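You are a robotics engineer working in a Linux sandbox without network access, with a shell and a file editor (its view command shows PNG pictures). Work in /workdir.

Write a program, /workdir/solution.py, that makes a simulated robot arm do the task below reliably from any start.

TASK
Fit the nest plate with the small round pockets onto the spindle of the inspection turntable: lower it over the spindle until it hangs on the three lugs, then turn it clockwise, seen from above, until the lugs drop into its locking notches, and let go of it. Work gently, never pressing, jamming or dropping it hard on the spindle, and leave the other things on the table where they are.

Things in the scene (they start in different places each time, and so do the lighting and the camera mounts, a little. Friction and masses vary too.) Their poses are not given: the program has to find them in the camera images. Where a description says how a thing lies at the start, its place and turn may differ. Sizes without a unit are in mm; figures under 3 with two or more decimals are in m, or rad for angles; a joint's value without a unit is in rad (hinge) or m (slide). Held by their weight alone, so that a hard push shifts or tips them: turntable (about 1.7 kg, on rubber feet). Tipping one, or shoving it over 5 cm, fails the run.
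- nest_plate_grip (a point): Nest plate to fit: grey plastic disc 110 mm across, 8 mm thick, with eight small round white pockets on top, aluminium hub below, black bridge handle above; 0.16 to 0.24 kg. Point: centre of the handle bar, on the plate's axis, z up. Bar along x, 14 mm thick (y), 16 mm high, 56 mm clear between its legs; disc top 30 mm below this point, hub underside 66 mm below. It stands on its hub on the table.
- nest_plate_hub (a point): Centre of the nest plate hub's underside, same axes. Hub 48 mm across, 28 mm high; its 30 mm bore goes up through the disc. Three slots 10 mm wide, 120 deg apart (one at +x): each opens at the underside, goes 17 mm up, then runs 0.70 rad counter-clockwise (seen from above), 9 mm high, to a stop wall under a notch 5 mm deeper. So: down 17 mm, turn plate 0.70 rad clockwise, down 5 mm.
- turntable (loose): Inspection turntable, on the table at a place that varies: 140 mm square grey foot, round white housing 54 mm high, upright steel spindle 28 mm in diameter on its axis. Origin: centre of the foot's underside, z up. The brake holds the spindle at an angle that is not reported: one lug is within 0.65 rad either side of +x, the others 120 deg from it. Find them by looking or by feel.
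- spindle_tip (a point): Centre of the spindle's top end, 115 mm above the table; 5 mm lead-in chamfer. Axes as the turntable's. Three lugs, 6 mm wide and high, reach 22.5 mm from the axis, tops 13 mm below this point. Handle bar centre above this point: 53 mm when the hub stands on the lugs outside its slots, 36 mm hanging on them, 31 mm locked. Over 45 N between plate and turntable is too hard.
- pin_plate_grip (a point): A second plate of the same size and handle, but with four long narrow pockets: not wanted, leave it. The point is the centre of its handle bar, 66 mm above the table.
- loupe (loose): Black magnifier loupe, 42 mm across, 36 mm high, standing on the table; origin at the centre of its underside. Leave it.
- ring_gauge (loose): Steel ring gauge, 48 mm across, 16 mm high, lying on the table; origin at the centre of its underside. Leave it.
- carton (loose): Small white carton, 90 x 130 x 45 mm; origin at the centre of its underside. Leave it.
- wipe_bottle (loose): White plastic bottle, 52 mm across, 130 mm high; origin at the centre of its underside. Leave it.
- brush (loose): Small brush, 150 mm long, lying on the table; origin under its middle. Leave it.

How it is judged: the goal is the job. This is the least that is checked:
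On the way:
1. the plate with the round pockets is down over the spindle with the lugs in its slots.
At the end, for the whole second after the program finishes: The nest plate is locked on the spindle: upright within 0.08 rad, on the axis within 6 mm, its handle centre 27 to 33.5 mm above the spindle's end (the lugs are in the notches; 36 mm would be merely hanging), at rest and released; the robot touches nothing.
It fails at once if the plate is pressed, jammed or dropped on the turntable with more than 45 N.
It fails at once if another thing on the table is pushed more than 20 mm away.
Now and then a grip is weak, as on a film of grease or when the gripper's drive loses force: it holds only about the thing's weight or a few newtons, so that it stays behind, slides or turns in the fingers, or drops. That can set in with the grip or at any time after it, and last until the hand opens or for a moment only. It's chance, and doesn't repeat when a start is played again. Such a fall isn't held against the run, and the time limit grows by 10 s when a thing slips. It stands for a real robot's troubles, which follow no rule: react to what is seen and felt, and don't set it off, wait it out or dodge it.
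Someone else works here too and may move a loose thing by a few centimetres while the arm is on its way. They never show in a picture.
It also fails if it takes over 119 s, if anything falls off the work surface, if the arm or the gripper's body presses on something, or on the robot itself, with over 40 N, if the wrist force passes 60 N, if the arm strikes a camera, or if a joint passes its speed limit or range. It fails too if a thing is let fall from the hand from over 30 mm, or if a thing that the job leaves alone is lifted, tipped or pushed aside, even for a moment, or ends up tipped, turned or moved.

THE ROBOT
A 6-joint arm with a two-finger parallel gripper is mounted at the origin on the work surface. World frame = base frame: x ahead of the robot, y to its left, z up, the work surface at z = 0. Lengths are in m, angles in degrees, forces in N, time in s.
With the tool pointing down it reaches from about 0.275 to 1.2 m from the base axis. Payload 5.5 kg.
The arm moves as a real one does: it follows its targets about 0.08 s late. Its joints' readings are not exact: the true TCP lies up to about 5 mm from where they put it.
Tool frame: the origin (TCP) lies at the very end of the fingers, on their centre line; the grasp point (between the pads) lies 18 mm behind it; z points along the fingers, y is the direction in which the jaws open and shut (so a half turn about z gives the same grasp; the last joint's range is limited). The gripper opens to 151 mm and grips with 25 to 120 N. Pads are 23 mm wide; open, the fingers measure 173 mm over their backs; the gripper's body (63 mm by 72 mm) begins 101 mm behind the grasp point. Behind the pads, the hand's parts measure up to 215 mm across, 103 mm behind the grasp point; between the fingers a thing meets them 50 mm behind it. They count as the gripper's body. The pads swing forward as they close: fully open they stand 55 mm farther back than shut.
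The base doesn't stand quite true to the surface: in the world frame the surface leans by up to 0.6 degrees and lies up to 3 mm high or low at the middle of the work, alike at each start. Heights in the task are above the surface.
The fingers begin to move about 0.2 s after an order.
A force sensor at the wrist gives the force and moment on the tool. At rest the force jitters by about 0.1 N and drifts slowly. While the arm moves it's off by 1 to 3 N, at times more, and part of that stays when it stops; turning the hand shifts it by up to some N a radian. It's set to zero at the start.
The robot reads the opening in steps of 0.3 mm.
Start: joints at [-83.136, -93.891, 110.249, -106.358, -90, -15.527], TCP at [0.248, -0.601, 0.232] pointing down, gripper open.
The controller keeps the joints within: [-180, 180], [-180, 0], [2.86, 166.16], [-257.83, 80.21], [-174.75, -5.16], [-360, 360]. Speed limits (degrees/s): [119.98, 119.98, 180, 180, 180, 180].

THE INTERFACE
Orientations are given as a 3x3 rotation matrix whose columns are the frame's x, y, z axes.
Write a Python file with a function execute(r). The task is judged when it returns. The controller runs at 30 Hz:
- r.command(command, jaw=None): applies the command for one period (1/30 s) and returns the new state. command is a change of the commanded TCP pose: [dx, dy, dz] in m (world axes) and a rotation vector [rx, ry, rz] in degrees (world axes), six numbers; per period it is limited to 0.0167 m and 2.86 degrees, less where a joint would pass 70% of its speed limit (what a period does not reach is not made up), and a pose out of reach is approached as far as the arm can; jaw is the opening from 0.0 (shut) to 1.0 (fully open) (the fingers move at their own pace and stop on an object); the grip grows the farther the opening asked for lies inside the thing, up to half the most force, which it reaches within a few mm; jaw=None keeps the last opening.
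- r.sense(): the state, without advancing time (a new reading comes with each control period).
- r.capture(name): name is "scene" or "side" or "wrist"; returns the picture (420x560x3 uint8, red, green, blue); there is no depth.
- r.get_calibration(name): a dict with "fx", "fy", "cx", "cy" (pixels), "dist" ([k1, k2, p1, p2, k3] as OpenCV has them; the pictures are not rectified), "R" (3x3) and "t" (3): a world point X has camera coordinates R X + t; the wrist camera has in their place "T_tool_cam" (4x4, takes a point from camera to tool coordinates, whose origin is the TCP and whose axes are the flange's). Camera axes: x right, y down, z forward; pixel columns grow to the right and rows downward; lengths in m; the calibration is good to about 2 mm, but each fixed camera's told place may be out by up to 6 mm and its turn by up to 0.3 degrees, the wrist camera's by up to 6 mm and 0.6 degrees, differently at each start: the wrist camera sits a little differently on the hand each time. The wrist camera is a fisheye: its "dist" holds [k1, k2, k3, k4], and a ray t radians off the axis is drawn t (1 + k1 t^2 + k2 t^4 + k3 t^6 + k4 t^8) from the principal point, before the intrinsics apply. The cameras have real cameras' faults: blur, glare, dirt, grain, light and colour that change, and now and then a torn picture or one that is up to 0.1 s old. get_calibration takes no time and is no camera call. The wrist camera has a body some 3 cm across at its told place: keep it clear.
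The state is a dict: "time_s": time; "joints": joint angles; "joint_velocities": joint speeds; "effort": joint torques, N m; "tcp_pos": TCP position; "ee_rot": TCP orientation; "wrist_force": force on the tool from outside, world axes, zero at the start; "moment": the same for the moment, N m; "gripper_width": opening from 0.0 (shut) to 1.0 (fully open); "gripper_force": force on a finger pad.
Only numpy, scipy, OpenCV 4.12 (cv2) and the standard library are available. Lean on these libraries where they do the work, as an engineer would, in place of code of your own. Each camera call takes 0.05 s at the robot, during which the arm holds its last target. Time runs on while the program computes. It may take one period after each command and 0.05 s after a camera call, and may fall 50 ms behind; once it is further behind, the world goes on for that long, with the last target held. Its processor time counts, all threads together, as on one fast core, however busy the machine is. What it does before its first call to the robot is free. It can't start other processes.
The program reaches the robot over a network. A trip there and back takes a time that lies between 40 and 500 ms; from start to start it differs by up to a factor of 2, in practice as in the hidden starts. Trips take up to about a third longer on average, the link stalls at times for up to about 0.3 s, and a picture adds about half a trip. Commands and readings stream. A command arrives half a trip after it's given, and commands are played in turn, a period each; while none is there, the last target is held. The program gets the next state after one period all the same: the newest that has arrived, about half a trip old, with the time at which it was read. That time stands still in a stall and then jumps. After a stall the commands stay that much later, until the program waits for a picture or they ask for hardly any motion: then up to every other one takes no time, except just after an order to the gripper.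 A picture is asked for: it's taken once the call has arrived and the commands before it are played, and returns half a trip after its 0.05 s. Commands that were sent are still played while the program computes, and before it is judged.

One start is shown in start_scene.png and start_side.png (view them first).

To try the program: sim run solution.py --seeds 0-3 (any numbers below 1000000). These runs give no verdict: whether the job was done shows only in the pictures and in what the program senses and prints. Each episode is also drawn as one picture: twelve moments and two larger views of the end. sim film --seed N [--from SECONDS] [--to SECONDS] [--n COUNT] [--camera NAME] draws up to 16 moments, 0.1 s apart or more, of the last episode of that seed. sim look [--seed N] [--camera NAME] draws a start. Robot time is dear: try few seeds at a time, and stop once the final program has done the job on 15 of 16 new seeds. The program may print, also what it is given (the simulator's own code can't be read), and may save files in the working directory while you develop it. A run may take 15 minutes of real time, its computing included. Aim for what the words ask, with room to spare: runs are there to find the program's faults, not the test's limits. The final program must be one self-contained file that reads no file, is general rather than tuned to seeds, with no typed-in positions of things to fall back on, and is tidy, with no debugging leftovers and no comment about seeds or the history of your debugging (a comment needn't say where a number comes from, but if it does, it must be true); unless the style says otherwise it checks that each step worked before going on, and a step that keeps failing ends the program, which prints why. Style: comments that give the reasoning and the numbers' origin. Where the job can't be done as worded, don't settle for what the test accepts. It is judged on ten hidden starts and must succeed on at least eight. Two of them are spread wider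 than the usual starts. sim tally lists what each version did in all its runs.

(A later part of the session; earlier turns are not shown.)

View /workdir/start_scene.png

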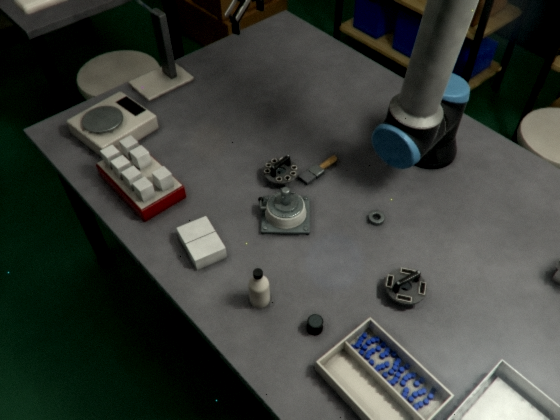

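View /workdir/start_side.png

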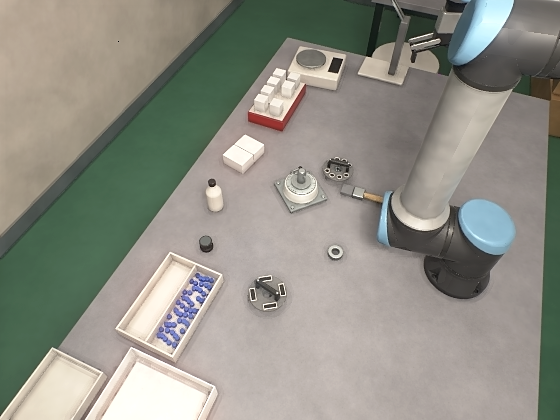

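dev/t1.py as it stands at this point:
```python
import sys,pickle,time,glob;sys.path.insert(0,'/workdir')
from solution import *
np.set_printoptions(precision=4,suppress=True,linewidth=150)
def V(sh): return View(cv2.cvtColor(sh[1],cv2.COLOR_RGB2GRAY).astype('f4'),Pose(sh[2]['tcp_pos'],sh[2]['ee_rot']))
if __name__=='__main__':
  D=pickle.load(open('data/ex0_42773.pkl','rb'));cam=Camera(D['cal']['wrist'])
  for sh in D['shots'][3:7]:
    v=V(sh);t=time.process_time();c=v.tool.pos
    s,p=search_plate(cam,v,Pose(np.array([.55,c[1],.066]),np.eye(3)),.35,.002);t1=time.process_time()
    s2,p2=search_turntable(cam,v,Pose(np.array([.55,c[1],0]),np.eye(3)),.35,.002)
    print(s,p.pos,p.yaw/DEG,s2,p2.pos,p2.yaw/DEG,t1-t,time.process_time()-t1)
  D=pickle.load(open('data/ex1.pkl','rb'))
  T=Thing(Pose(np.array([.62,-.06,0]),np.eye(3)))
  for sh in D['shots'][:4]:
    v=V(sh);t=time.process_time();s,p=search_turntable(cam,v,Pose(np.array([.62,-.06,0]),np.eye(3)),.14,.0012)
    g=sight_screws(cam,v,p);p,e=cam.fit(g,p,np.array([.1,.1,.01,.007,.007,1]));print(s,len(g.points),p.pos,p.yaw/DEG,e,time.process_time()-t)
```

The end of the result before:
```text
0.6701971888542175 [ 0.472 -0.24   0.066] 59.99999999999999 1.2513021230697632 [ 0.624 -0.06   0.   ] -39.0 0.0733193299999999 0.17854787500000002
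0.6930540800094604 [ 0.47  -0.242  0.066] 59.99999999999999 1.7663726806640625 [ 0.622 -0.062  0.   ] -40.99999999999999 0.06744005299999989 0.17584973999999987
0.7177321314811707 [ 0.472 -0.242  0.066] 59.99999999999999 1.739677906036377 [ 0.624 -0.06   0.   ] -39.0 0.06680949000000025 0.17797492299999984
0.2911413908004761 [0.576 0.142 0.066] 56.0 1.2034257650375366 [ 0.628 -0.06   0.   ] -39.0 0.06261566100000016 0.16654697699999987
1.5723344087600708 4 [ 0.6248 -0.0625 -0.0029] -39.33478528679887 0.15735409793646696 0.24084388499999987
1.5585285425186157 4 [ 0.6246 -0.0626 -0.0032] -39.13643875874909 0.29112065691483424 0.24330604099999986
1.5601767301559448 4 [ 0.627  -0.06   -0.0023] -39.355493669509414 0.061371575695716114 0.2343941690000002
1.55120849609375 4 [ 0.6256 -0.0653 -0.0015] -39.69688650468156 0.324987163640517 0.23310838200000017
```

```bash
cd /workdir; cp solution.py dev/see.py; cat > dev/act.py <<'E'


def lug_evidence(camera, views, pose):
    """For each whole degree in 0..119 from the foot's x axis, how much it looks like the lugs.

    The lugs are steel on steel: only their side edges show, as thin lines of either sign.
    So the slope across each of the six edges is averaged along the edge, and its size is
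    averaged over the views, in which the background lies differently."""
    along = np.arange(0.016, 0.0221, 0.001)
    across = np.arange(-0.0045, 0.0046, 0.0005)
    turn = np.exp(1j * np.arange(360) * DEG)
    flat = turn[:, None, None] * (along[None, None, :] + 1j * across[None, :, None])
    points = pose.apply(np.stack([flat.real, flat.imag, np.full(flat.shape, LUG_TOP)], axis=-1))
    slope = 0.0
    for view in views:
        pixels = camera.project(view, points).astype(np.float32).reshape(360, -1, 2)
        profile = cv2.remap(view.grey, pixels, None, cv2.INTER_CUBIC).reshape(flat.shape).mean(2)
        slope = slope + np.sqrt(np.abs(np.gradient(profile, axis=1)) + 0.5)
    sides = [slope @ np.exp(-((across - s * LUG_WIDTH / 2) / 0.0009) ** 2) for s in (-1, 1)]
    evidence = np.minimum(*sides).reshape(3, 120).sum(0)
    return (evidence - evidence.mean()) / evidence.std()


def ranked_lug_angles(evidence):
    """Lug angles modulo 60 deg, likeliest first, close enough together to miss no slot.

    A 6 mm lug passes a 10 mm slot within 2 mm / 22.5 mm = 5 deg either way."""
    folded = evidence.reshape(2, 60).max(0)
    angles = []
    for angle in np.argsort(-folded) * DEG:
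        if all(abs(wrap(angle - a, 60 * DEG)) > 4.5 * DEG for a in angles):
            angles.append(angle)
    return angles


# ---------------------------------------------------------------------------- moving

PERIOD = 1 / 30
TURN_SPEED = 75 * DEG   # peak; a command may ask for 86 deg/s (task)
SENSOR_LEVER = 0.42     # from the force sensor down to the held plate's hub (measured)


class Arm:
    """Keeps the commanded pose and the newest state."""

    def __init__(self, robot):
        self.robot = robot
        self.state = robot.sense()
        self.target = self.sensed

    @property
    def sensed(self):
        return Pose(np.array(self.state["tcp_pos"]), np.array(self.state["ee_rot"]))

    @property
    def wrench(self):
        return np.r_[self.state["wrist_force"], self.state["moment"]]

    @property
    def opening(self):
        return self.state["gripper_width"] * JAW_SPAN

    @property
    def time(self):
        return self.state["time_s"]

    def step(self, pose, opening=None):
        turn = Rotation.from_matrix(pose.rot @ self.target.rot.T).as_rotvec(degrees=True)
        self.state = self.robot.command([*(pose.pos - self.target.pos), *turn],
                                        None if opening is None else opening / JAW_SPAN)
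        self.target = pose

    def hold(self, seconds):
        for _ in range(round(seconds / PERIOD)):
            self.step(self.target)

    def move(self, pos, rot=None, speed=0.4, opening=None, each_step=None):
        """A straight, smooth move through free space; speed is its peak."""
        start = self.target
        shift = pos - start.pos
        turn = np.zeros(3) if rot is None else Rotation.from_matrix(rot @ start.rot.T).as_rotvec()
        distance = np.linalg.norm(shift)
        # The profile 3u^2 - 2u^3 peaks at 1.5 times its mean speed; the last term keeps
        # its acceleration under 1 m/s^2.
        seconds = max(1.5 * distance / speed, 1.5 * np.linalg.norm(turn) / TURN_SPEED,
                      np.sqrt(6 * distance), 0.1)
        for u in np.linspace(0, 1, int(np.ceil(seconds / PERIOD)) + 1)[1:]:
            self.step(start.nudged(np.r_[shift, turn] * u * u * (3 - 2 * u)), opening)
            if each_step:
                each_step()

    def rise_to(self, z, speed=0.4):
        if self.target.pos[2] < z:
            self.move(at_height(self.target.pos, z), speed=speed)

    def wait_for(self, condition, seconds):
        """Hold still until the readings, which arrive late, meet the condition."""
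        for _ in range(round(seconds / PERIOD)):
            if condition():
                return True
            self.step(self.target)
        return condition()

    def open_to(self, opening):
        self.step(self.target, opening)
        if not self.wait_for(lambda: abs(self.opening - opening) < 0.004, 4.0):
            raise Failure("the fingers do not reach the opening asked for")

    def look(self):
        """A wrist picture with the arm at rest."""
        self.hold(0.27)     # the arm lags 0.08 s and a picture may be 0.1 s old (task)
        picture = self.robot.capture("wrist")
        self.step(self.target)
        self.wait_for(lambda: np.abs(self.state["joint_velocities"]).max() < 0.5, 1.0)
        return View(cv2.cvtColor(picture, cv2.COLOR_RGB2GRAY).astype(np.float32), self.sensed)


class Touch:
    """Force-guarded moves of the held plate, with the tool pointing down.

    Readings arrive up to half a second after the command that caused them, too late to
    stop on. So the target may only lead the newest reading by a small amount: the arm is
    a spring (17 N/mm vertically, measured) and the lead bounds the force whatever the
    link's delay. Meanwhile the plate gives way to sideways forces, which centres it."""

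    LEAD, SLOW_LEAD = 0.0013, 0.0007    # about 22 N if surprised, 12 N at an expected stop
    PRESS = 0.00025                     # about 5 N while making sure of a stop
    GIVE = 0.0002                       # m per N; plate in pads yields 0.25 mm/N (measured)

    def __init__(self, arm, held):
        """Start at rest with the plate touching nothing; held is its pose in the tool."""
        self.arm, self.held = arm, held.pos
        self.pos, self.yaw = arm.target.apply(self.held), arm.target.yaw
        arm.wait_for(lambda: np.linalg.norm(arm.sensed.pos - arm.target.pos) < 0.0006, 1.5)
        arm.hold(0.2)
        self.zero = self.mean_wrench()
        self.sag = (self.sensed_pos - self.pos)[:2]

    def mean_wrench(self):
        readings = []
        for _ in range(6):
            self.arm.hold(PERIOD)
            readings.append(self.arm.wrench)
        return np.mean(readings, axis=0)

    @property
    def sensed_pos(self):
        return self.arm.sensed.apply(self.held)

    @property
    def sensed_yaw(self):
        return self.yaw + wrap(self.arm.sensed.yaw - self.yaw)

    @property
    def load(self):
        """Sideways force (x, y), upward force and torque about the vertical.

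        The moments give the sideways force with a tenth of the force readings' drift."""
        _, _, fz, mx, my, mz = self.arm.wrench - self.zero
        return np.array([-my, mx]) / SENSOR_LEVER, fz, mz

    def step(self, z, yaw):
        sideways = self.load[0]
        size = np.linalg.norm(sideways)
        if size > 0.5:      # under this it may be a vertical force on one lug
            shift = (self.sensed_pos[:2] - self.sag + self.GIVE * sideways * (1 - 0.3 / size)
                     - self.pos[:2])
            self.pos[:2] += shift * min(1.0, 0.008 * PERIOD / (np.linalg.norm(shift) + 1e-9))
        self.pos[2], self.yaw = z, yaw
        rot = hand_down(yaw)
        self.arm.step(Pose(self.pos - rot @ self.held, rot))
        if self.arm.opening < EMPTY_HAND:
            raise Retry("the plate left the fingers")

    def lower(self, floor, stops=()):
        """Lower until the plate is borne and return that height, or None on reaching floor."""
        pressing = centred = 0
        for _ in range(round(40 / PERIOD)):
            sideways, up, _ = self.load
            z = self.sensed_pos[2]
            if up > (1.5 if pressing else 2.8):
                # On the chamfer the force is partly sideways, and passes as the plate gives way.
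                pressing += 1
                centred += np.linalg.norm(sideways) < 1.0
                if centred * PERIOD > 0.4 or pressing * PERIOD > 2.0:
                    return z
                lead = self.PRESS
            elif z < floor + 0.0005:
                return None
            else:
                pressing = centred = 0
                lead = self.SLOW_LEAD if any(abs(z - s) < 0.002 for s in stops) else self.LEAD
            self.step(max(z - lead, self.pos[2] - 0.005 * PERIOD, floor), self.yaw)
        raise Retry("the plate does not go down")

    def lift_to(self, z):
        for height in np.linspace(self.pos[2], z, 7)[1:]:
            self.step(height, self.yaw)
        self.arm.wait_for(lambda: self.sensed_pos[2] > z - 0.0005, 1.0)

    def turn(self, yaw, lead):
        """Turn about the plate's axis; stop and return False if something is in the way."""
        way = np.sign(yaw - self.yaw)
        for _ in range(round(15 / PERIOD)):
            now = self.sensed_yaw
            if -way * self.load[2] > 0.10:
                self.step(self.pos[2], self.yaw + np.clip(now - self.yaw, -2.5 * DEG, 2.5 * DEG))
                return False
            if abs(now - yaw) < 0.3 * DEG:
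                return True
            room = min(way * (yaw - self.yaw), lead - way * (self.yaw - now), 2 * lead * PERIOD)
            self.step(self.pos[2], self.yaw + way * max(room, 0.0))
        return False


# ---------------------------------------------------------------------------- the job

EMPTY_HAND = 0.007      # gripping the bar the opening reads 10 mm (measured), empty JAW_GRIP
CLEAR_Z = 0.145         # 15 mm over the tallest thing, the bottle (task)
OPEN_LIFT = 0.055       # fully open fingers end this far behind the TCP (task)
CARRY_Z = CLEAR_Z + BAR_ABOVE_HUB - BAR_BEHIND_TCP
MOVED = 0.013           # more than the camera's told mounting can explain between two views
TIME_LIMIT = 119.0

# From each of these TCP places the camera covers 0.7 m square of the table; together they
# cover what the arm reaches in front of it.
SURVEY = [np.array([0.46, y, 0.25]) for y in (-0.22, 0.22)]


class Job:
    def __init__(self, robot):
        self.camera = Camera(robot.get_calibration("wrist"))
        self.arm = Arm(robot)
        self.plate = self.turntable = None
        self.lug_angles = []    # from the foot's x axis, modulo 60 deg, likeliest first
        self.held = None        # the plate's pose in the tool, while it is held
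        self.held_rings = None  # where the picture had its rings when it was gripped

    def say(self, text):
        print(f"{self.arm.time:5.1f} s  {text}")

    # ---- finding things

    def view_pose(self, pos, yaw, z, aside=0.0):
        """TCP position and rotation that put the camera over pos, aside of it along tool y."""
        rot = hand_down(yaw)
        return at_height(pos - rot @ (self.camera.mount.pos + [0, aside, 0]), z), rot

    def survey(self):
        """Look over the table from high up; returns the pictures and their patches' centres."""
        self.arm.rise_to(CLEAR_Z)
        views = []
        for pos in sorted(SURVEY, key=lambda p: np.linalg.norm(p - self.arm.target.pos)):
            self.arm.move(pos, hand_down(0.0), speed=0.5, opening=JAW_SPAN)
            view = self.arm.look()
            views.append((view, view.tool.apply(self.camera.mount.pos)))
        return views

    def best_in(self, views, search, z):
        found = [search(self.camera, view, Pose(at_height(under, z), np.eye(3)), 0.35, 0.002)
                 for view, under in views]
        return max(found, key=lambda f: f[0])

    def note(self, thing, sighting, pose):
        """Add a sighting; if the thing has been moved, its older sightings no longer hold."""
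        if (np.linalg.norm(pose.pos - thing.pose.pos) > MOVED
                or abs(wrap(pose.yaw - thing.pose.yaw)) > 3 * DEG):
            if thing.sightings:
                self.say("a thing has moved by %.0f mm"
                         % (1000 * np.linalg.norm(pose.pos - thing.pose.pos)))
            thing.sightings = []
        thing.pose = pose
        thing.sightings.append(sighting)

    def adjust(self):
        self.camera.adjust([t for t in (self.turntable, self.plate) if t and t.sightings])

    def see_turntable(self):
        """The turntable's sighting and pose from where the arm is, or None."""
        known = self.turntable.pose
        for _ in range(3):      # a picture may be torn
            view = self.arm.look()
            score, pose = search_turntable(self.camera, view, known, 0.18, 0.0015)
            sighting = sight_screws(self.camera, view, pose)
            if score < 0.8 or len(sighting.points) < 3:
                continue
            pose, error = self.camera.fit(sighting, pose, np.array(
                [0.01, 0.01, 0.002, 0.3 * DEG, 0.3 * DEG, 0.1]))
            if error < 0.6:
                return sighting, pose
        return None

    def inspect_turntable(self):
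        """Close views from three turns of the hand, for its place, its lugs and the camera."""
        way = 1 if wrap(self.arm.target.yaw - bearing(self.turntable.pose.pos)) < 0 else -1
        plan = [(-45, 0.0), (0, 0.025), (0, -0.025), (45, 0.0)]
        for turn, aside in plan * 2:
            pos = self.turntable.pose.pos
            self.arm.move(*self.view_pose(pos, bearing(pos) + way * turn * DEG,
                                          CLEAR_Z - OPEN_LIFT, aside))
            seen = self.see_turntable()
            if seen:
                self.note(self.turntable, *seen)
            if len(self.turntable.sightings) == len(plan):
                break
        if len(self.turntable.sightings) < 2:
            raise Failure("the turntable cannot be made out from close by")
        self.adjust()
        evidence = lug_evidence(self.camera, [s.view for s in self.turntable.sightings],
                                self.turntable.pose)
        self.lug_angles = ranked_lug_angles(evidence)
        self.say("turntable at %s mm, a lug at %.0f deg (%.1f sigma)" % (
            np.round(1000 * self.turntable.pose.pos, 1),
            evidence.argmax() + self.turntable.pose.yaw / DEG, evidence.max()))

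    def plate_in(self, view, guess, half):
        """The plate's sighting and pose if the view shows it in about the plane of guess."""
        score, pose = search_plate(self.camera, view, guess, half, 0.0015)
        if score < 0.35:
            return None
        # The pattern repeats every half turn: keep to the turn of the guess.
        if pose.rot[:, 0] @ guess.rot[:, 0] < 0:
            pose = Pose(pose.pos, pose.rot @ rot_z(np.pi))
        spread = np.array([0.02, 0.02, 0.02, 5 * DEG, 5 * DEG, 0.2])
        for _ in range(2):
            sighting = sight_rings(self.camera, view, pose)
            if len(sighting.points) < 5:
                return None
            pose, error = self.camera.fit(sighting, pose, spread)
            if len(sighting.points) == len(RINGS) and error < 0.3:
                break
        return (sighting, pose) if error < 0.5 and len(sighting.points) >= 6 else None

    def see_plate(self):
        for _ in range(2):      # a picture may be torn
            seen = self.plate_in(self.arm.look(), self.plate.pose, 0.16)
            if seen:
                self.note(self.plate, *seen)
                return True
        return False

    def find_plate(self, views):
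        score, pose = self.best_in(views, search_plate, BAR_ABOVE_HUB)
        if score < 0.35:
            raise Failure("the plate with the round pockets is not in sight")
        self.plate = Thing(pose)

    def height_on_spindle(self, pos):
        """The bar's height over the spindle's tip, or None if pos is not over the spindle."""
        offset = self.turntable.pose.local(pos)
        return offset[2] - TIP if np.hypot(*offset[:2]) < 0.012 and offset[2] > TIP else None

    # ---- handling

    def grasp_yaw(self):
        """Along the bar, with the camera on the side away from the robot's base."""
        ahead = bearing(self.plate.pose.pos)
        return ahead + wrap(self.plate.pose.yaw - ahead, np.pi)

    def look_z(self):
        return max(CLEAR_Z - OPEN_LIFT, self.plate.pose.pos[2] + 0.025)

    def inspect_plate(self):
        """A view straight down on the plate from across its bar; False if it is not there."""
        pos, yaw = self.plate.pose.pos, self.grasp_yaw()
        yaw += 45 * DEG * np.sign(wrap(self.arm.target.yaw - yaw))
        self.plate.sightings = []
        self.arm.move(*self.view_pose(pos, yaw, self.look_z()), opening=JAW_SPAN)
        return self.see_plate()

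    def grasp(self):
        arm = self.arm
        for _ in range(3):
            aimed = self.plate.pose.pos
            arm.move(at_height(aimed, self.look_z()), hand_down(self.grasp_yaw()))
            if not self.see_plate():
                raise Retry("the plate is no longer in sight")
            if np.linalg.norm(self.plate.pose.pos - aimed) < MOVED:
                break
        self.adjust()
        plate = self.plate.pose
        self.say("plate at %s mm, bar at %.0f deg, tilted %.1f deg" % (
            np.round(1000 * plate.pos, 1), plate.yaw / DEG, plate.tilt / DEG))
        rot = hand_down(self.grasp_yaw())
        arm.move(plate.pos - 0.022 * rot[:, 2], rot, opening=JAW_AROUND_BAR)
        arm.open_to(JAW_AROUND_BAR)
        arm.move(plate.pos + BAR_BEHIND_TCP * rot[:, 2], speed=0.08)
        arm.hold(0.1)
        arm.step(arm.target, JAW_GRIP)
        arm.wait_for(lambda: arm.opening < 0.016, 3.0)
        # The pads swing about 1 mm forward as the grip builds up (measured): make room.
        arm.move(arm.target.pos - 0.001 * rot[:, 2])
        view = arm.look()
        if arm.opening < EMPTY_HAND:
            raise Retry("the fingers closed on nothing")
        self.held = Pose(np.array([0.0, 0.0, -BAR_BEHIND_TCP]), np.diag([1.0, -1.0, -1.0]))
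        held = self.see_held(view) or self.see_held(arm.look())
        if held is None or np.linalg.norm(held.pos - self.held.pos) > 0.007:
            raise Retry("the plate is not where it should be in the fingers")
        self.held = held
        self.say("held %s" % np.round(held.pos * 1000, 2))

    def see_held(self, view):
        """The plate's pose in the tool, or None. The pads keep the bar square to the tool."""
        view = View(view.grey, Pose(np.zeros(3), np.eye(3)))
        sighting = sight_rings(self.camera, view, self.held, RINGS[:NEAR_RINGS])
        if len(sighting.points) < 3:
            return None
        pose, error = self.camera.fit(sighting, self.held,
                                      np.array([0.01, 0.01, 0.01, 1e-3, 1e-3, 0.3 * DEG]))
        return pose if error < 0.5 else None

    def check_grip(self, view, allowed):
        """Raise Retry if two pictures running show the plate shifted in the fingers."""
        for again in (True, False):
            held = self.see_held(view)
            if held is not None:
                shift = held.pos - self.held.pos
                self.say("shift %s" % np.round(shift * 1000, 2))
                if abs(shift[0]) < allowed and abs(shift[2]) < 0.002:
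                    return
            if again:
                view = self.arm.look()
        raise Retry("the plate has slipped in the fingers")

    def check_width(self):
        if self.arm.opening < EMPTY_HAND:
            raise Retry("the plate left the fingers")

    def entry_yaw(self, lug_angle, near):
        """The turn of the hand, within 30 deg of near, that may bring slots over the lugs."""
        return near + wrap(self.turntable.pose.yaw + lug_angle - near, 60 * DEG)

    def carry(self):
        """Take the plate to just above the spindle."""
        arm = self.arm
        arm.move(arm.target.pos + 0.015 * UP, speed=0.06)
        self.check_grip(arm.look(), 0.001)
        arm.move(at_height(arm.target.pos, CARRY_Z), speed=0.3, each_step=self.check_width)
        # With the camera over the spindle, the plate hides none of the housing.
        for _ in range(3):
            pos = self.turntable.pose.pos
            yaw = self.entry_yaw(self.lug_angles[0], bearing(pos))
            arm.move(*self.view_pose(pos + 0.015 * hand_down(yaw)[:, 0] * -1, yaw, CARRY_Z),
                     speed=0.35, each_step=self.check_width)
            seen = self.see_turntable()
            if not seen:
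                raise Retry("the turntable is no longer in sight")
            self.check_grip(seen[0].view, 0.001)
            self.note(self.turntable, *seen)
            self.say("tt %s" % np.round((seen[1].pos - pos) * 1000, 2))
            if np.linalg.norm(seen[1].pos - pos) < MOVED:
                break
        self.adjust()
        self.held = self.see_held(seen[0].view) or self.held
        rot = hand_down(self.entry_yaw(self.lug_angles[0], yaw))
        over = self.turntable.pose.apply((TIP + ON_TIP + 0.004) * UP) - rot @ self.held.pos
        arm.move(at_height(over, CARRY_Z), rot, speed=0.25, each_step=self.check_width)
        self.check_grip(arm.look(), 0.001)
        arm.move(over, speed=0.06)

    def enter_slots(self, touch):
        """Lower the plate until it hangs on the lugs; returns that height."""
        tip = self.turntable.pose.apply(TIP * UP)[2]
        stops = [tip + ON_LUGS, tip + HANGING]
        ahead = bearing(self.turntable.pose.pos)
        x0 = touch.pos.copy()
        for lug_angle in list(self.lug_angles):
            first = self.entry_yaw(lug_angle, touch.yaw)
            for yaw in (first, first + 60 * DEG * np.sign(ahead + LOCK_TURN / 2 - first)):
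                if not touch.turn(yaw, 20 * DEG):
                    raise Retry("the plate does not turn freely above the lugs")
                z = touch.lower(tip + LOCKED - 0.004, stops)
                self.say("yaw %.1f height %s %s" % (yaw / DEG, z and round((z - tip) * 1000, 2), (touch.pos - x0) * 1000))
                self.check_grip(self.arm.look(), 0.002)
                if z is None:
                    raise Retry("the plate met no lugs")
                if z - tip > (ON_TIP - 0.005 + ON_LUGS) / 2:
                    raise Retry("the hub stands on the spindle's tip")
                if z - tip < (ON_LUGS + HANGING) / 2:
                    self.lug_angles.remove(lug_angle)
                    self.lug_angles.insert(0, lug_angle)
                    return z
                touch.lift_to(z + 0.0012)
                stops[0] = z
        raise Failure("the slots fit the lugs at no angle")

    def lock(self, touch, hanging, remaining):
        """Turn the hanging plate to its stop walls and lower it into the notches."""
        touch.lift_to(hanging + 0.0012)     # the slots leave the lugs 3 mm of height (task)
        end = touch.yaw - remaining
        if touch.turn(min(touch.yaw, end + 4 * DEG), 6 * DEG):
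            print(touch.turn(end - 14 * DEG, 1.5 * DEG))
        self.say("stop at %.1f" % ((touch.sensed_yaw - end) / DEG))
        touch.turn(touch.sensed_yaw + 3 * DEG, 6 * DEG)
        seat = hanging - (HANGING - LOCKED)
        z = touch.lower(seat - 0.002, [seat])
        self.say("drop %s" % (z and (hanging - z) * 1000))
        if z is not None:
            touch.lift_to(z)

    def release(self):
        self.held = None
        self.arm.open_to(JAW_AROUND_BAR)
        self.arm.move(self.arm.target.pos - 0.04 * self.arm.target.rot[:, 2], speed=0.15)

    def run(self):
        views = self.survey()
        score, pose = self.best_in(views, search_turntable, 0.0)
        self.say("survey %s %s" % (score, self.best_in(views, search_plate, .066)[0]))
        if score < 0.8:
            raise Failure("the turntable is not in sight")
        self.turntable = Thing(pose)
        self.find_plate(views)
        self.inspect_turntable()
        self.arm.rise_to(CLEAR_Z - OPEN_LIFT)
        if not self.inspect_plate():
            raise Failure("no plate")
        self.grasp()
        self.carry()
        touch = Touch(self.arm, self.held)
        self.lock(touch, self.enter_slots(touch), LOCK_TURN)
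        self.plate.pose = Pose(touch.sensed_pos, rot_z(touch.yaw))
        self.release()
        self.inspect_plate()
        self.say("end %s %s" % (self.height_on_spindle(self.plate.pose.pos), self.plate.pose.yaw / DEG))


def execute(r):
    job = Job(r)
    try:
        job.run()
    except (Failure, Retry) as reason:
        job.say(f"stopped: {reason}")
E
cat > dev/rec.py <<'E'


_execute = execute
def execute(r):
    import pickle, time
    class P:
        def __init__(s): s.D={'cal':{'wrist':r.get_calibration('wrist')},'shots':[],'log':[]}; s.pend=None
        def command(s,c,jaw=None):
            st=r.command(c,jaw); s.D['log'].append((list(c),st))
            if s.pend is not None: s.D['shots'].append(('wrist',s.pend,st)); s.pend=None
            return st
        def capture(s,n): s.pend=r.capture(n); return s.pend
        def __getattr__(s,k): return getattr(r,k)
    p=P()
    try: _execute(p)
    finally:
        f='data/r_%d.pkl'%(time.time()*1000%1e9); pickle.dump(p.D,open(f,'wb')); print(f)
E
cat dev/see.py dev/act.py > solution.py; cat solution.py dev/rec.py > dev/trial.py
cat > dev/t2.py <<'E'
from t1 import *
D=pickle.load(open('data/ex1.pkl','rb'));cam=Camera(D['cal']['wrist']);T=Thing(Pose(np.array([.62,-.06,0]),np.eye(3)))
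for sh in D['shots'][:4]:
    v=V(sh);t=time.process_time();s,p=search_turntable(cam,v,T.pose,.18,.0015)
    g=sight_screws(cam,v,p);T.pose,e=cam.fit(g,p,np.array([.01,.01,.002,.005,.005,1]));T.sightings.append(g);print(s,T.pose.yaw/DEG,e,time.process_time()-t)
t=time.process_time();cam.adjust([T]);print(cam.correction,T.pose,time.process_time()-t)
e=lug_evidence(cam,[s.view for s in T.sightings],T.pose);print(e.round(1),e.argmax()+T.pose.yaw/DEG,np.array(ranked_lug_angles(e))/DEG)
E
python3 dev/t2.py
```

```text
1.695510745048523 -39.32660498227741 0.18400462863466324 0.16427556200000004
1.629920482635498 -39.114171634802254 0.33401747444738716 0.17015354699999996
1.6483186483383179 -39.37208151260333 0.0749987735674629 0.15412453700000017
1.669252872467041 -39.70525178099243 0.3588272999471662 0.14891479399999996
[ 0.0032  0.     -0.     -0.0018  0.0003  0.0023] Pose(pos=array([ 0.6282, -0.0632, -0.0024]), rot=array([[ 0.7716,  0.6361, -0.0014],
       [-0.6361,  0.7716, -0.0009],
       [ 0.0005,  0.0016,  1.    ]])) 0.05199351299999977
[-0.8 -0.8 -0.8 -0.7 -0.7 -0.6 -0.5 -0.6 -0.6 -0.7 -0.6 -0.5 -0.4 -0.4 -0.4 -0.3 -0.2 -0.   0.1  0.1  0.  -0.1 -0.1 -0.1  0.1  0.2  0.3  0.3  0.1
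  0.1 -0.1 -0.3 -0.4 -0.4 -0.3 -0.2 -0.   0.1  0.1  0.1  0.2  0.3  0.6  1.   1.3  1.3  1.4  1.6  1.6  1.5  1.6  1.5  1.6  1.9  2.1  2.2  2.2  2.4
  2.5  2.4  2.5  2.4  2.   1.3  0.8  0.7  0.6  0.9  0.9  0.8  0.6  0.4  0.3  0.2  0.2  0.2  0.1 -0.  -0.1 -0.1 -0.2 -0.3 -0.4 -0.5 -0.7 -0.8 -0.7
 -0.8 -0.9 -1.  -1.1 -1.2 -1.2 -1.2 -1.1 -1.  -0.9 -0.9 -0.9 -0.9 -0.9 -0.9 -1.  -1.  -1.  -1.  -1.  -1.1 -1.2 -1.2 -1.2 -1.2 -1.  -0.9 -0.9 -0.8
 -0.7 -0.7 -0.7 -0.7] 20.49617589655331 [ 0. 55. 47.  8. 42. 26. 13. 19. 37. 31.]
```

```bash
cd /workdir; cat dev/trial.py | sed 's/^        self.arm.rise_to(CLEAR_Z - OPEN_LIFT)/        return/' > dev/trial0.py; sim run dev/trial0.py --seeds 1-6 | grep -v drawn
```

```text
seed 1: ran (12.68 s, 0.2 s of it while the program computed)
  peaks (forces smoothed over 0.04 s; joint_speed as a share of its limit): {'wrist_N': 4.16, 'joint_speed': 0.47}
  printed:
      4.6 s  survey 1.6845197677612305 0.5871282815933228
     11.1 s  turntable at [510.5  89.1  -2.9] mm, a lug at 56 deg (3.4 sigma)
    data/r_217911848.pkl
seed 2: ran (13.35 s, 0.23 s of it while the program computed)
  peaks (forces smoothed over 0.04 s; joint_speed as a share of its limit): {'wrist_N': 3.68, 'joint_speed': 0.54}
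  printed:
      4.6 s  survey 1.4164561033248901 0.633540689945221
     11.8 s  turntable at [503.1 -88.2  -5.6] mm, a lug at 51 deg (2.8 sigma)
    data/r_217914520.pkl
seed 3: ran (12.91 s, 0.22 s of it while the program computed)
  peaks (forces smoothed over 0.04 s; joint_speed as a share of its limit): {'wrist_N': 3.9, 'joint_speed': 0.51}; upsets: ['nest_plate was moved 25 mm at 3.8 s']
  printed:
      4.5 s  survey 1.7116538286209106 0.639657735824585
     11.4 s  turntable at [ 607.6 -109.    -2.5] mm, a lug at 44 deg (3.3 sigma)
    data/r_217910711.pkl
seed 4: ran (13.37 s, 0.38 s of it while the program computed)
  peaks (forces smoothed over 0.04 s; joint_speed as a share of its limit): {'wrist_N': 3.24, 'joint_speed': 0.44}
  printed:
      4.8 s  survey 1.5180186033248901 0.7220152616500854
     11.7 s  turntable at [670.6 137.   -7.3] mm, a lug at 60 deg (3.2 sigma)
    data/r_217914339.pkl
seed 5: ran (12.67 s, 0.13 s of it while the program computed)
  peaks (forces smoothed over 0.04 s; joint_speed as a share of its limit): {'wrist_N': 3.67, 'joint_speed': 0.51}
  printed:
      4.5 s  survey 1.5895881652832031 0.5987042188644409
     11.2 s  turntable at [606.5 -46.1  -6.9] mm, a lug at 73 deg (2.7 sigma)
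    data/r_217941744.pkl
seed 6: ran (13.48 s, 0.26 s of it while the program computed)
  peaks (forces smoothed over 0.04 s; joint_speed as a share of its limit): {'wrist_N': 6.29, 'joint_speed': 0.47}
  printed:
      4.8 s  survey 1.443244218826294 0.6694083213806152
     11.8 s  turntable at [ 4.545e+02  1.100e+01 -3.000e-01] mm, a lug at 62 deg (3.7 sigma)
    data/r_217943005.pkl
6 run
```

```bash
cd /workdir; cat > dev/t3.py <<'E'
from t1 import *
def load(f):
    D=pickle.load(open(f,'rb'));cam=Camera(D['cal']['wrist']);sh=D['shots']
    if 'ex1' in f: T=Thing(Pose(np.array([.62,-.06,0]),np.eye(3)));sh=sh[:4]
    else:
        T=Thing(max([search_turntable(cam,V(s),Pose(at_height(V(s).tool.apply(cam.mount.pos),0),np.eye(3)),.35,.002) for s in sh[:2]],key=lambda f:f[0])[1]);sh=sh[2:6]
    for s in sh:
        v=V(s);sc,p=search_turntable(cam,v,T.pose,.18,.0015)
        g=sight_screws(cam,v,p);T.pose,e=cam.fit(g,p,np.array([.01,.01,.002,.005,.005,1]));T.sightings.append(g);print('%.2f %d %.2f'%(sc,len(g.points),e),end=' | ')
    cam.adjust([T]);print(cam.correction*1e3,np.std(np.concatenate([cam.error(s,T.pose) for s in T.sightings])))
    return cam,T
if __name__=='__main__':
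  rows=[];S=[]
  for f in ['data/ex1.pkl']+sorted(glob.glob('data/r_*')):
    cam,T=load(f);S.append((cam,T))
    I=[Patch(cam,s.view,Pose(T.pose.apply(LUG_TOP*UP),np.eye(3)),.035,.00025).image[::-1] for s in T.sightings]
    I.append(np.mean(I,0));G=np.mean([np.hypot(*np.gradient(i)) for i in I[:4]],0)
    row=[cv2.normalize(i,None,0,255,cv2.NORM_MINMAX) for i in I]+[np.clip(G/G.mean()*70,0,255)]
    rows.append(np.hstack(row))
  pickle.dump(S,open('data/lugs.pkl','wb'))
  cv2.imwrite('pics/m.png',np.vstack(rows).astype('u1'))
E
python3 dev/t3.py
```

View /workdir/pics/m.png

```text
1.70 4 0.18 | 1.63 4 0.33 | 1.65 4 0.07 | 1.67 4 0.36 | [ 3.2141  0.0323 -0.0001 -1.7659  0.2843  2.335 ] 0.35375829781403584
1.60 4 0.14 | 1.52 4 0.12 | 1.57 4 0.14 | 1.55 4 0.18 | [-0.5226  0.0338  0.0001 -3.3854  0.256   3.9535] 0.16039818385910176
1.64 4 0.06 | 1.59 4 0.11 | 1.54 4 0.09 | 1.59 4 0.13 | [ 1.819   3.983   0.0003 -4.3879  1.1557  7.6171] 0.1583622900890966
1.62 4 0.11 | 1.69 4 0.17 | 1.63 4 0.14 | 1.68 4 0.06 | [-0.113   1.1385  0.0005 -1.0793 -1.6631 13.1775] 0.1460895095419959
1.58 4 0.13 | 1.42 4 0.16 | 1.43 4 0.27 | 1.34 4 0.29 | [ 3.8562 -0.7867  0.0004  2.5754  0.4418  1.4058] 0.27050464720236095
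1.63 4 0.24 | 1.51 4 0.16 | 1.56 4 0.14 | 1.45 4 0.12 | [-2.1157 -1.2823  0.0001  0.5873 -7.319   1.37  ] 0.21062921324509604
1.74 4 0.55 | 1.72 4 0.12 | 1.60 4 0.18 | 1.70 4 0.05 | [-0.5428 -0.813   0.0002 -1.2477  1.206   3.5315] 0.43488487431507944
```

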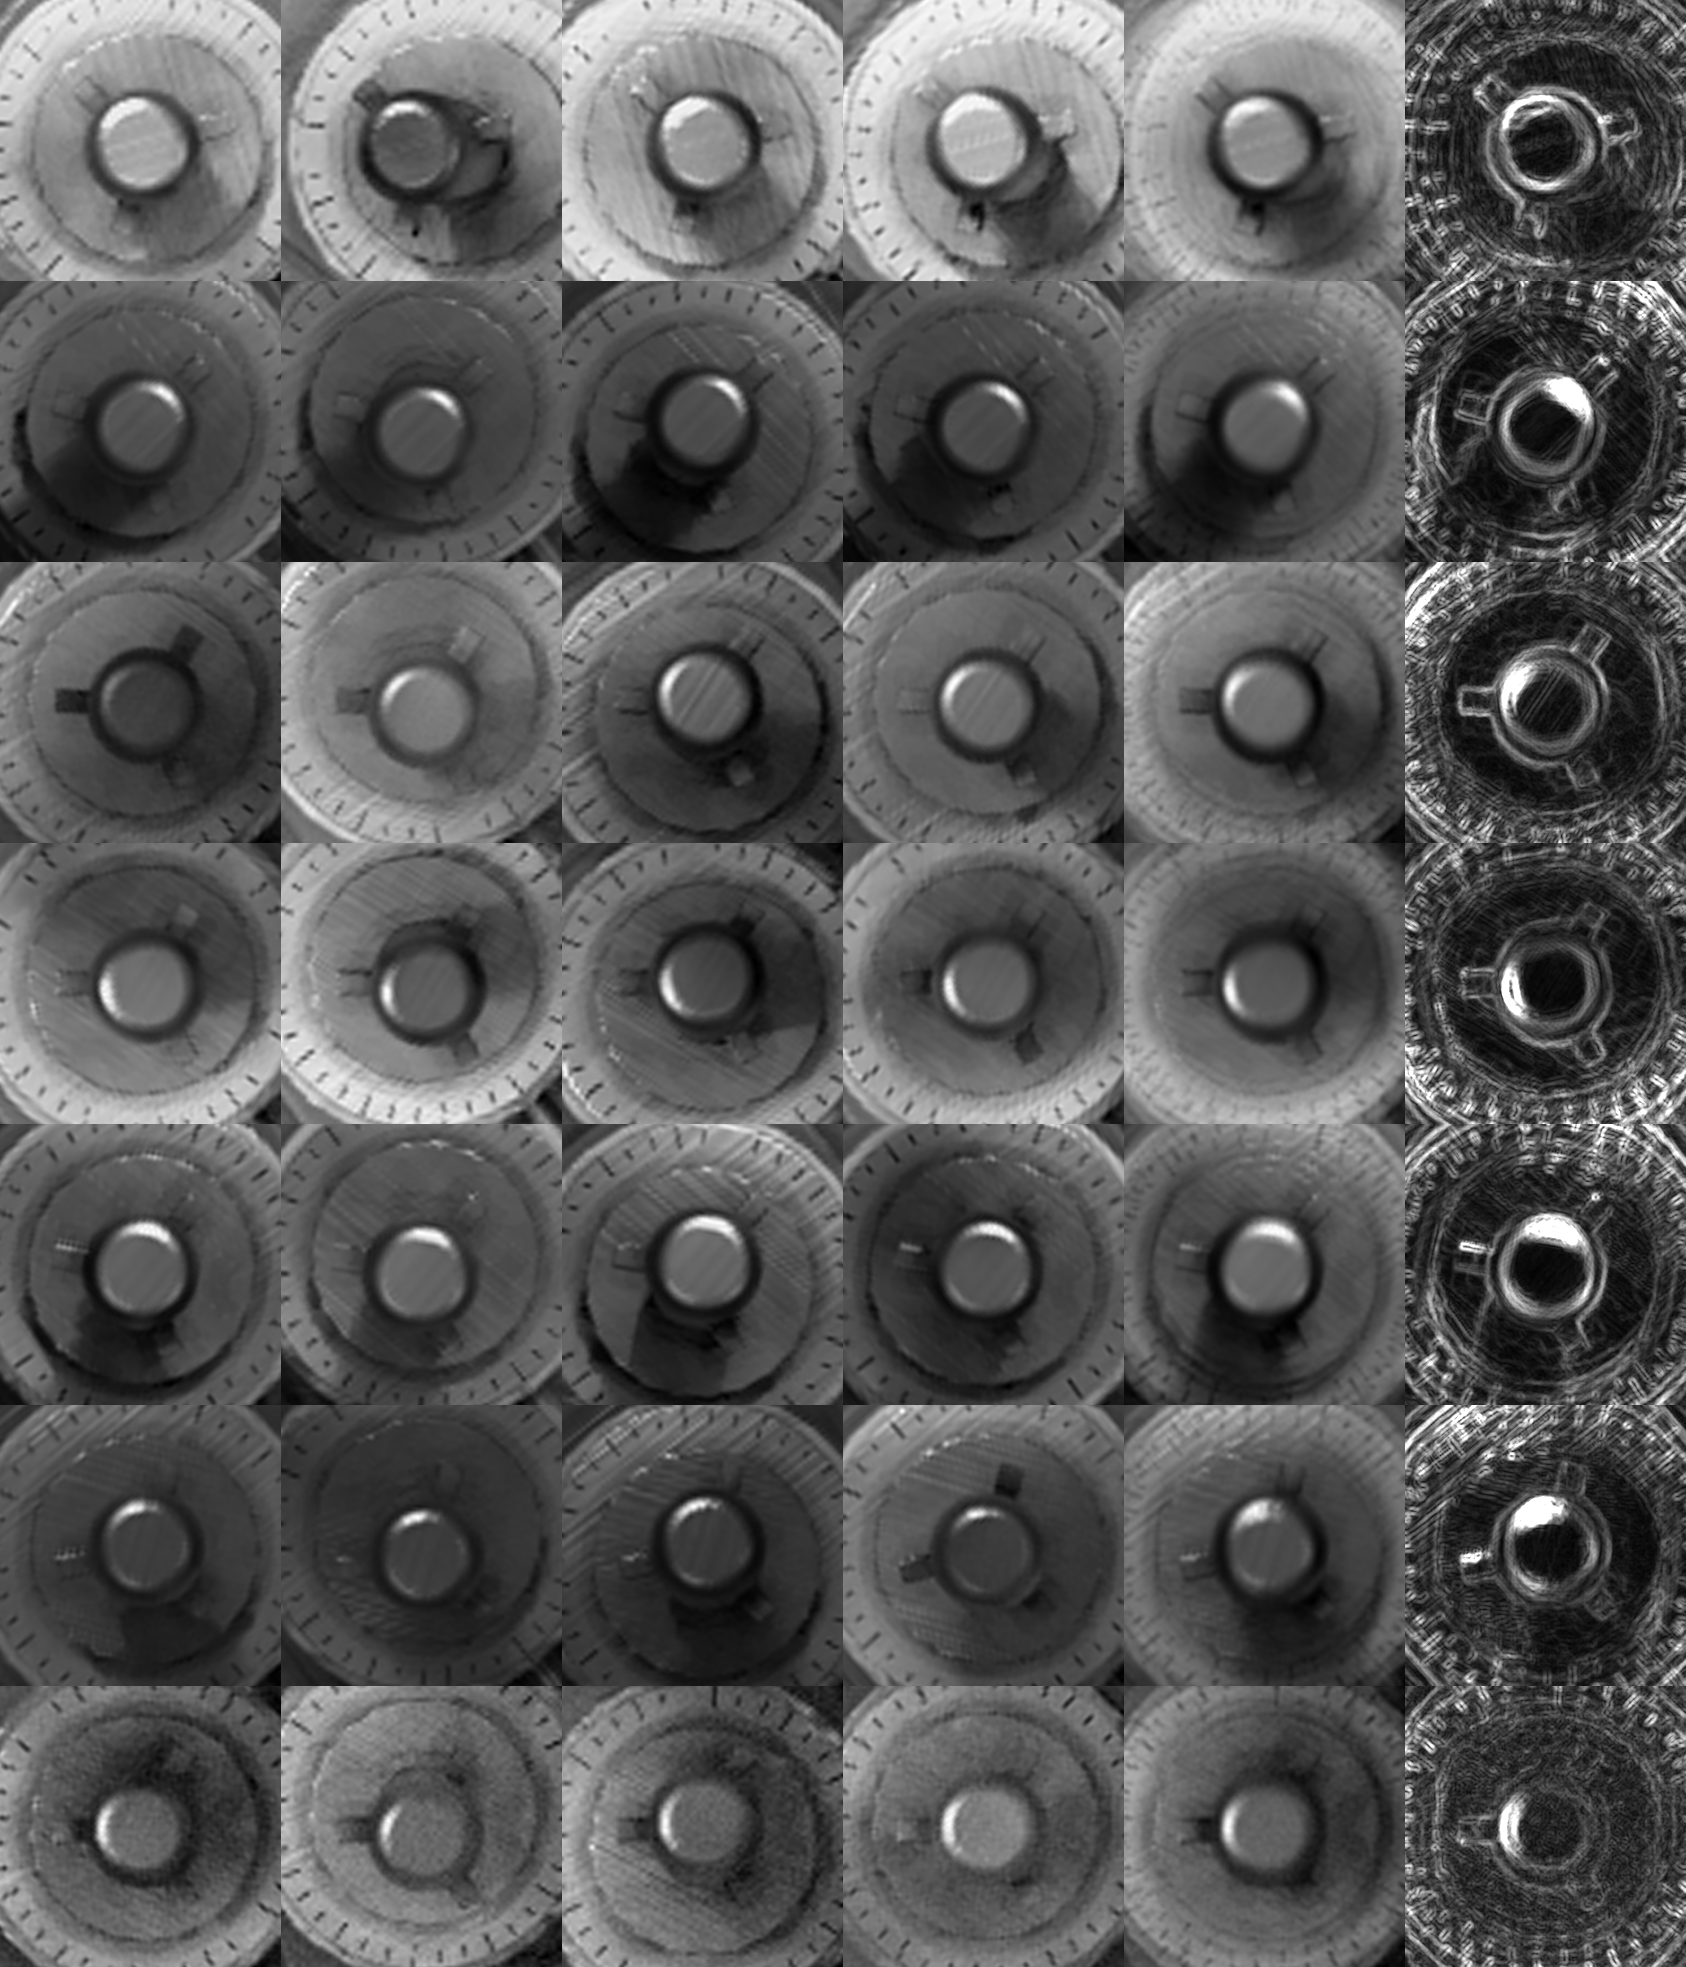

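```bash
cd /workdir; cat > dev/t4.py <<'E'
from t1 import *
S=pickle.load(open('data/lugs.pkl','rb'));rows=[]
def ev(camera,views,pose,wl,sg,r0=.016,r1=.0221):
    along=np.arange(r0,r1,.001);across=np.arange(-.007,.0071,.0005)
    turn=np.exp(1j*np.arange(360)*DEG)
    flat=turn[:,None,None]*(along[None,None,:]+1j*across[None,:,None])
    points=pose.apply(np.stack([flat.real,flat.imag,0*flat.real],-1))
    d=across[:,None]-np.array([-.003,.003]);w=np.exp(-.5*(d/sg)**2);c=np.exp(2j*np.pi*d/wl);k=w*(c-(w*c).sum(0)/w.sum(0))
    E=0
    for v in views:
        px=camera.project(v,points).astype('f4').reshape(360,-1,2)
        pr=cv2.remap(v.grey,px,None,cv2.INTER_CUBIC).reshape(flat.shape).mean(2)
        E=E+np.abs(pr@k)
    e=np.log(E).reshape(3,120,2).sum((0,2));return (e-np.median(e))/e.std()
for cam,T in S:
    vs=[s.view for s in T.sightings];pl=Pose(T.pose.apply(.110*UP),np.eye(3))
    P=[Patch(cam,v,pl,.03,.0004) for v in vs];sc=[-p.disc_score(.0142,.001) for p in P]
    q,val=P[0].peak_near(np.mean(sc,0),pl.pos,.005)
    print((q-pl.pos)[:2]*1e3,round(val,2),[((P[0].peak_near(s,pl.pos,.005)[0]-pl.pos)[:2]*1e3).round(1).tolist() for s in sc])
    c=Pose(q-.008*UP,np.eye(3))
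    for wl,sg in(.0035,.001),(.0045,.0012),(.003,.0012),(.005,.001):
        e=ev(cam,vs,c,wl,sg);a=e.argmax();far=np.abs(wrap(np.arange(120)-a,120))>6
        print('  ',a,'%.1f/%.1f'%(e.max(),e[far].max()),[int(ev(cam,[v],c,wl,sg).argmax()) for v in vs],end='')
    print()
    I=np.mean([Patch(cam,v,c,.03,.00015).image for v in vs],0);I=cv2.cvtColor(cv2.normalize(I,None,0,255,cv2.NORM_MINMAX).astype('u1'),8)
    m=len(I)//2;a=ev(cam,vs,c,.0035,.001).argmax();cv2.circle(I,(m,m),int(14.5/.15),(0,0,255))
    for k in range(3):
        u=np.exp(1j*(a+120*k)*DEG);cv2.line(I,(int(m+u.real*100),int(m+u.imag*100)),(int(m+u.real*190),int(m+u.imag*190)),(0,255,0))
    rows.append(I[::-1])
rows.append(I*0)
cv2.imwrite('pics/m.png',np.vstack([np.hstack(rows[:4]),np.hstack(rows[4:8])]))
E
python3 dev/t4.py
```

View /workdir/pics/m.png

```text
[ 0.3116 -0.9119] 0.71 [[0.7, -1.5], [0.1, -1.3], [-0.1, -0.7], [0.4, -0.4]]
   16 2.6/1.3 [16, 16, 15, 16]   16 2.6/1.4 [16, 16, 14, 16]   16 2.6/1.3 [15, 16, 15, 16]   16 2.6/1.4 [16, 16, 14, 15]
[ 0.4264 -0.5466] 0.52 [[0.6, -0.2], [-0.8, -2.2], [0.5, -0.3], [0.5, -1.0]]
   44 2.4/1.7 [45, 44, 44, 45]   44 2.3/1.8 [45, 45, 44, 45]   44 2.4/1.5 [45, 44, 43, 44]   44 2.3/1.7 [44, 45, 44, 59]
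[ 0.8882 -0.6134] 0.67 [[1.1, -0.8], [1.0, -1.3], [0.6, 0.2], [0.8, -0.4]]
   56 3.3/1.9 [56, 57, 56, 56]   56 3.1/1.8 [56, 57, 55, 56]   56 3.2/1.6 [56, 57, 56, 57]   56 3.2/1.9 [56, 57, 55, 55]
[ 1.5292 -0.5024] 0.66 [[1.5, -0.5], [1.5, -1.1], [1.3, 0.5], [1.8, -0.2]]
   60 3.0/1.9 [59, 60, 59, 60]   60 2.9/1.9 [59, 60, 59, 61]   60 2.9/1.8 [59, 59, 59, 60]   60 2.9/1.9 [59, 61, 59, 61]
[ 0.3559 -0.8896] 0.57 [[0.3, -0.9], [0.1, -1.9], [0.4, -0.1], [0.7, -1.4]]
   50 3.0/2.0 [50, 50, 50, 51]   50 2.8/1.9 [50, 51, 50, 51]   51 3.0/1.8 [51, 50, 50, 51]   50 2.8/2.0 [50, 51, 49, 51]
[ 0.9375 -0.0112] 0.51 [[1.0, 0.7], [1.6, -1.8], [1.2, 0.2], [0.5, -0.6]]
   74 2.8/1.8 [75, 88, 73, 70]   74 2.7/1.8 [75, 74, 73, 74]   73 2.9/1.7 [74, 73, 73, 70]   74 2.7/1.8 [75, 88, 74, 74]
[ 1.056 -0.757] 0.44 [[0.8, -0.5], [0.9, -1.6], [0.8, 1.2], [1.8, -0.5]]
   62 3.1/2.0 [64, 62, 62, 60]   62 2.8/1.9 [64, 62, 61, 76]   62 3.3/1.8 [62, 62, 62, 60]   61 2.9/2.0 [64, 62, 60, 76]
```

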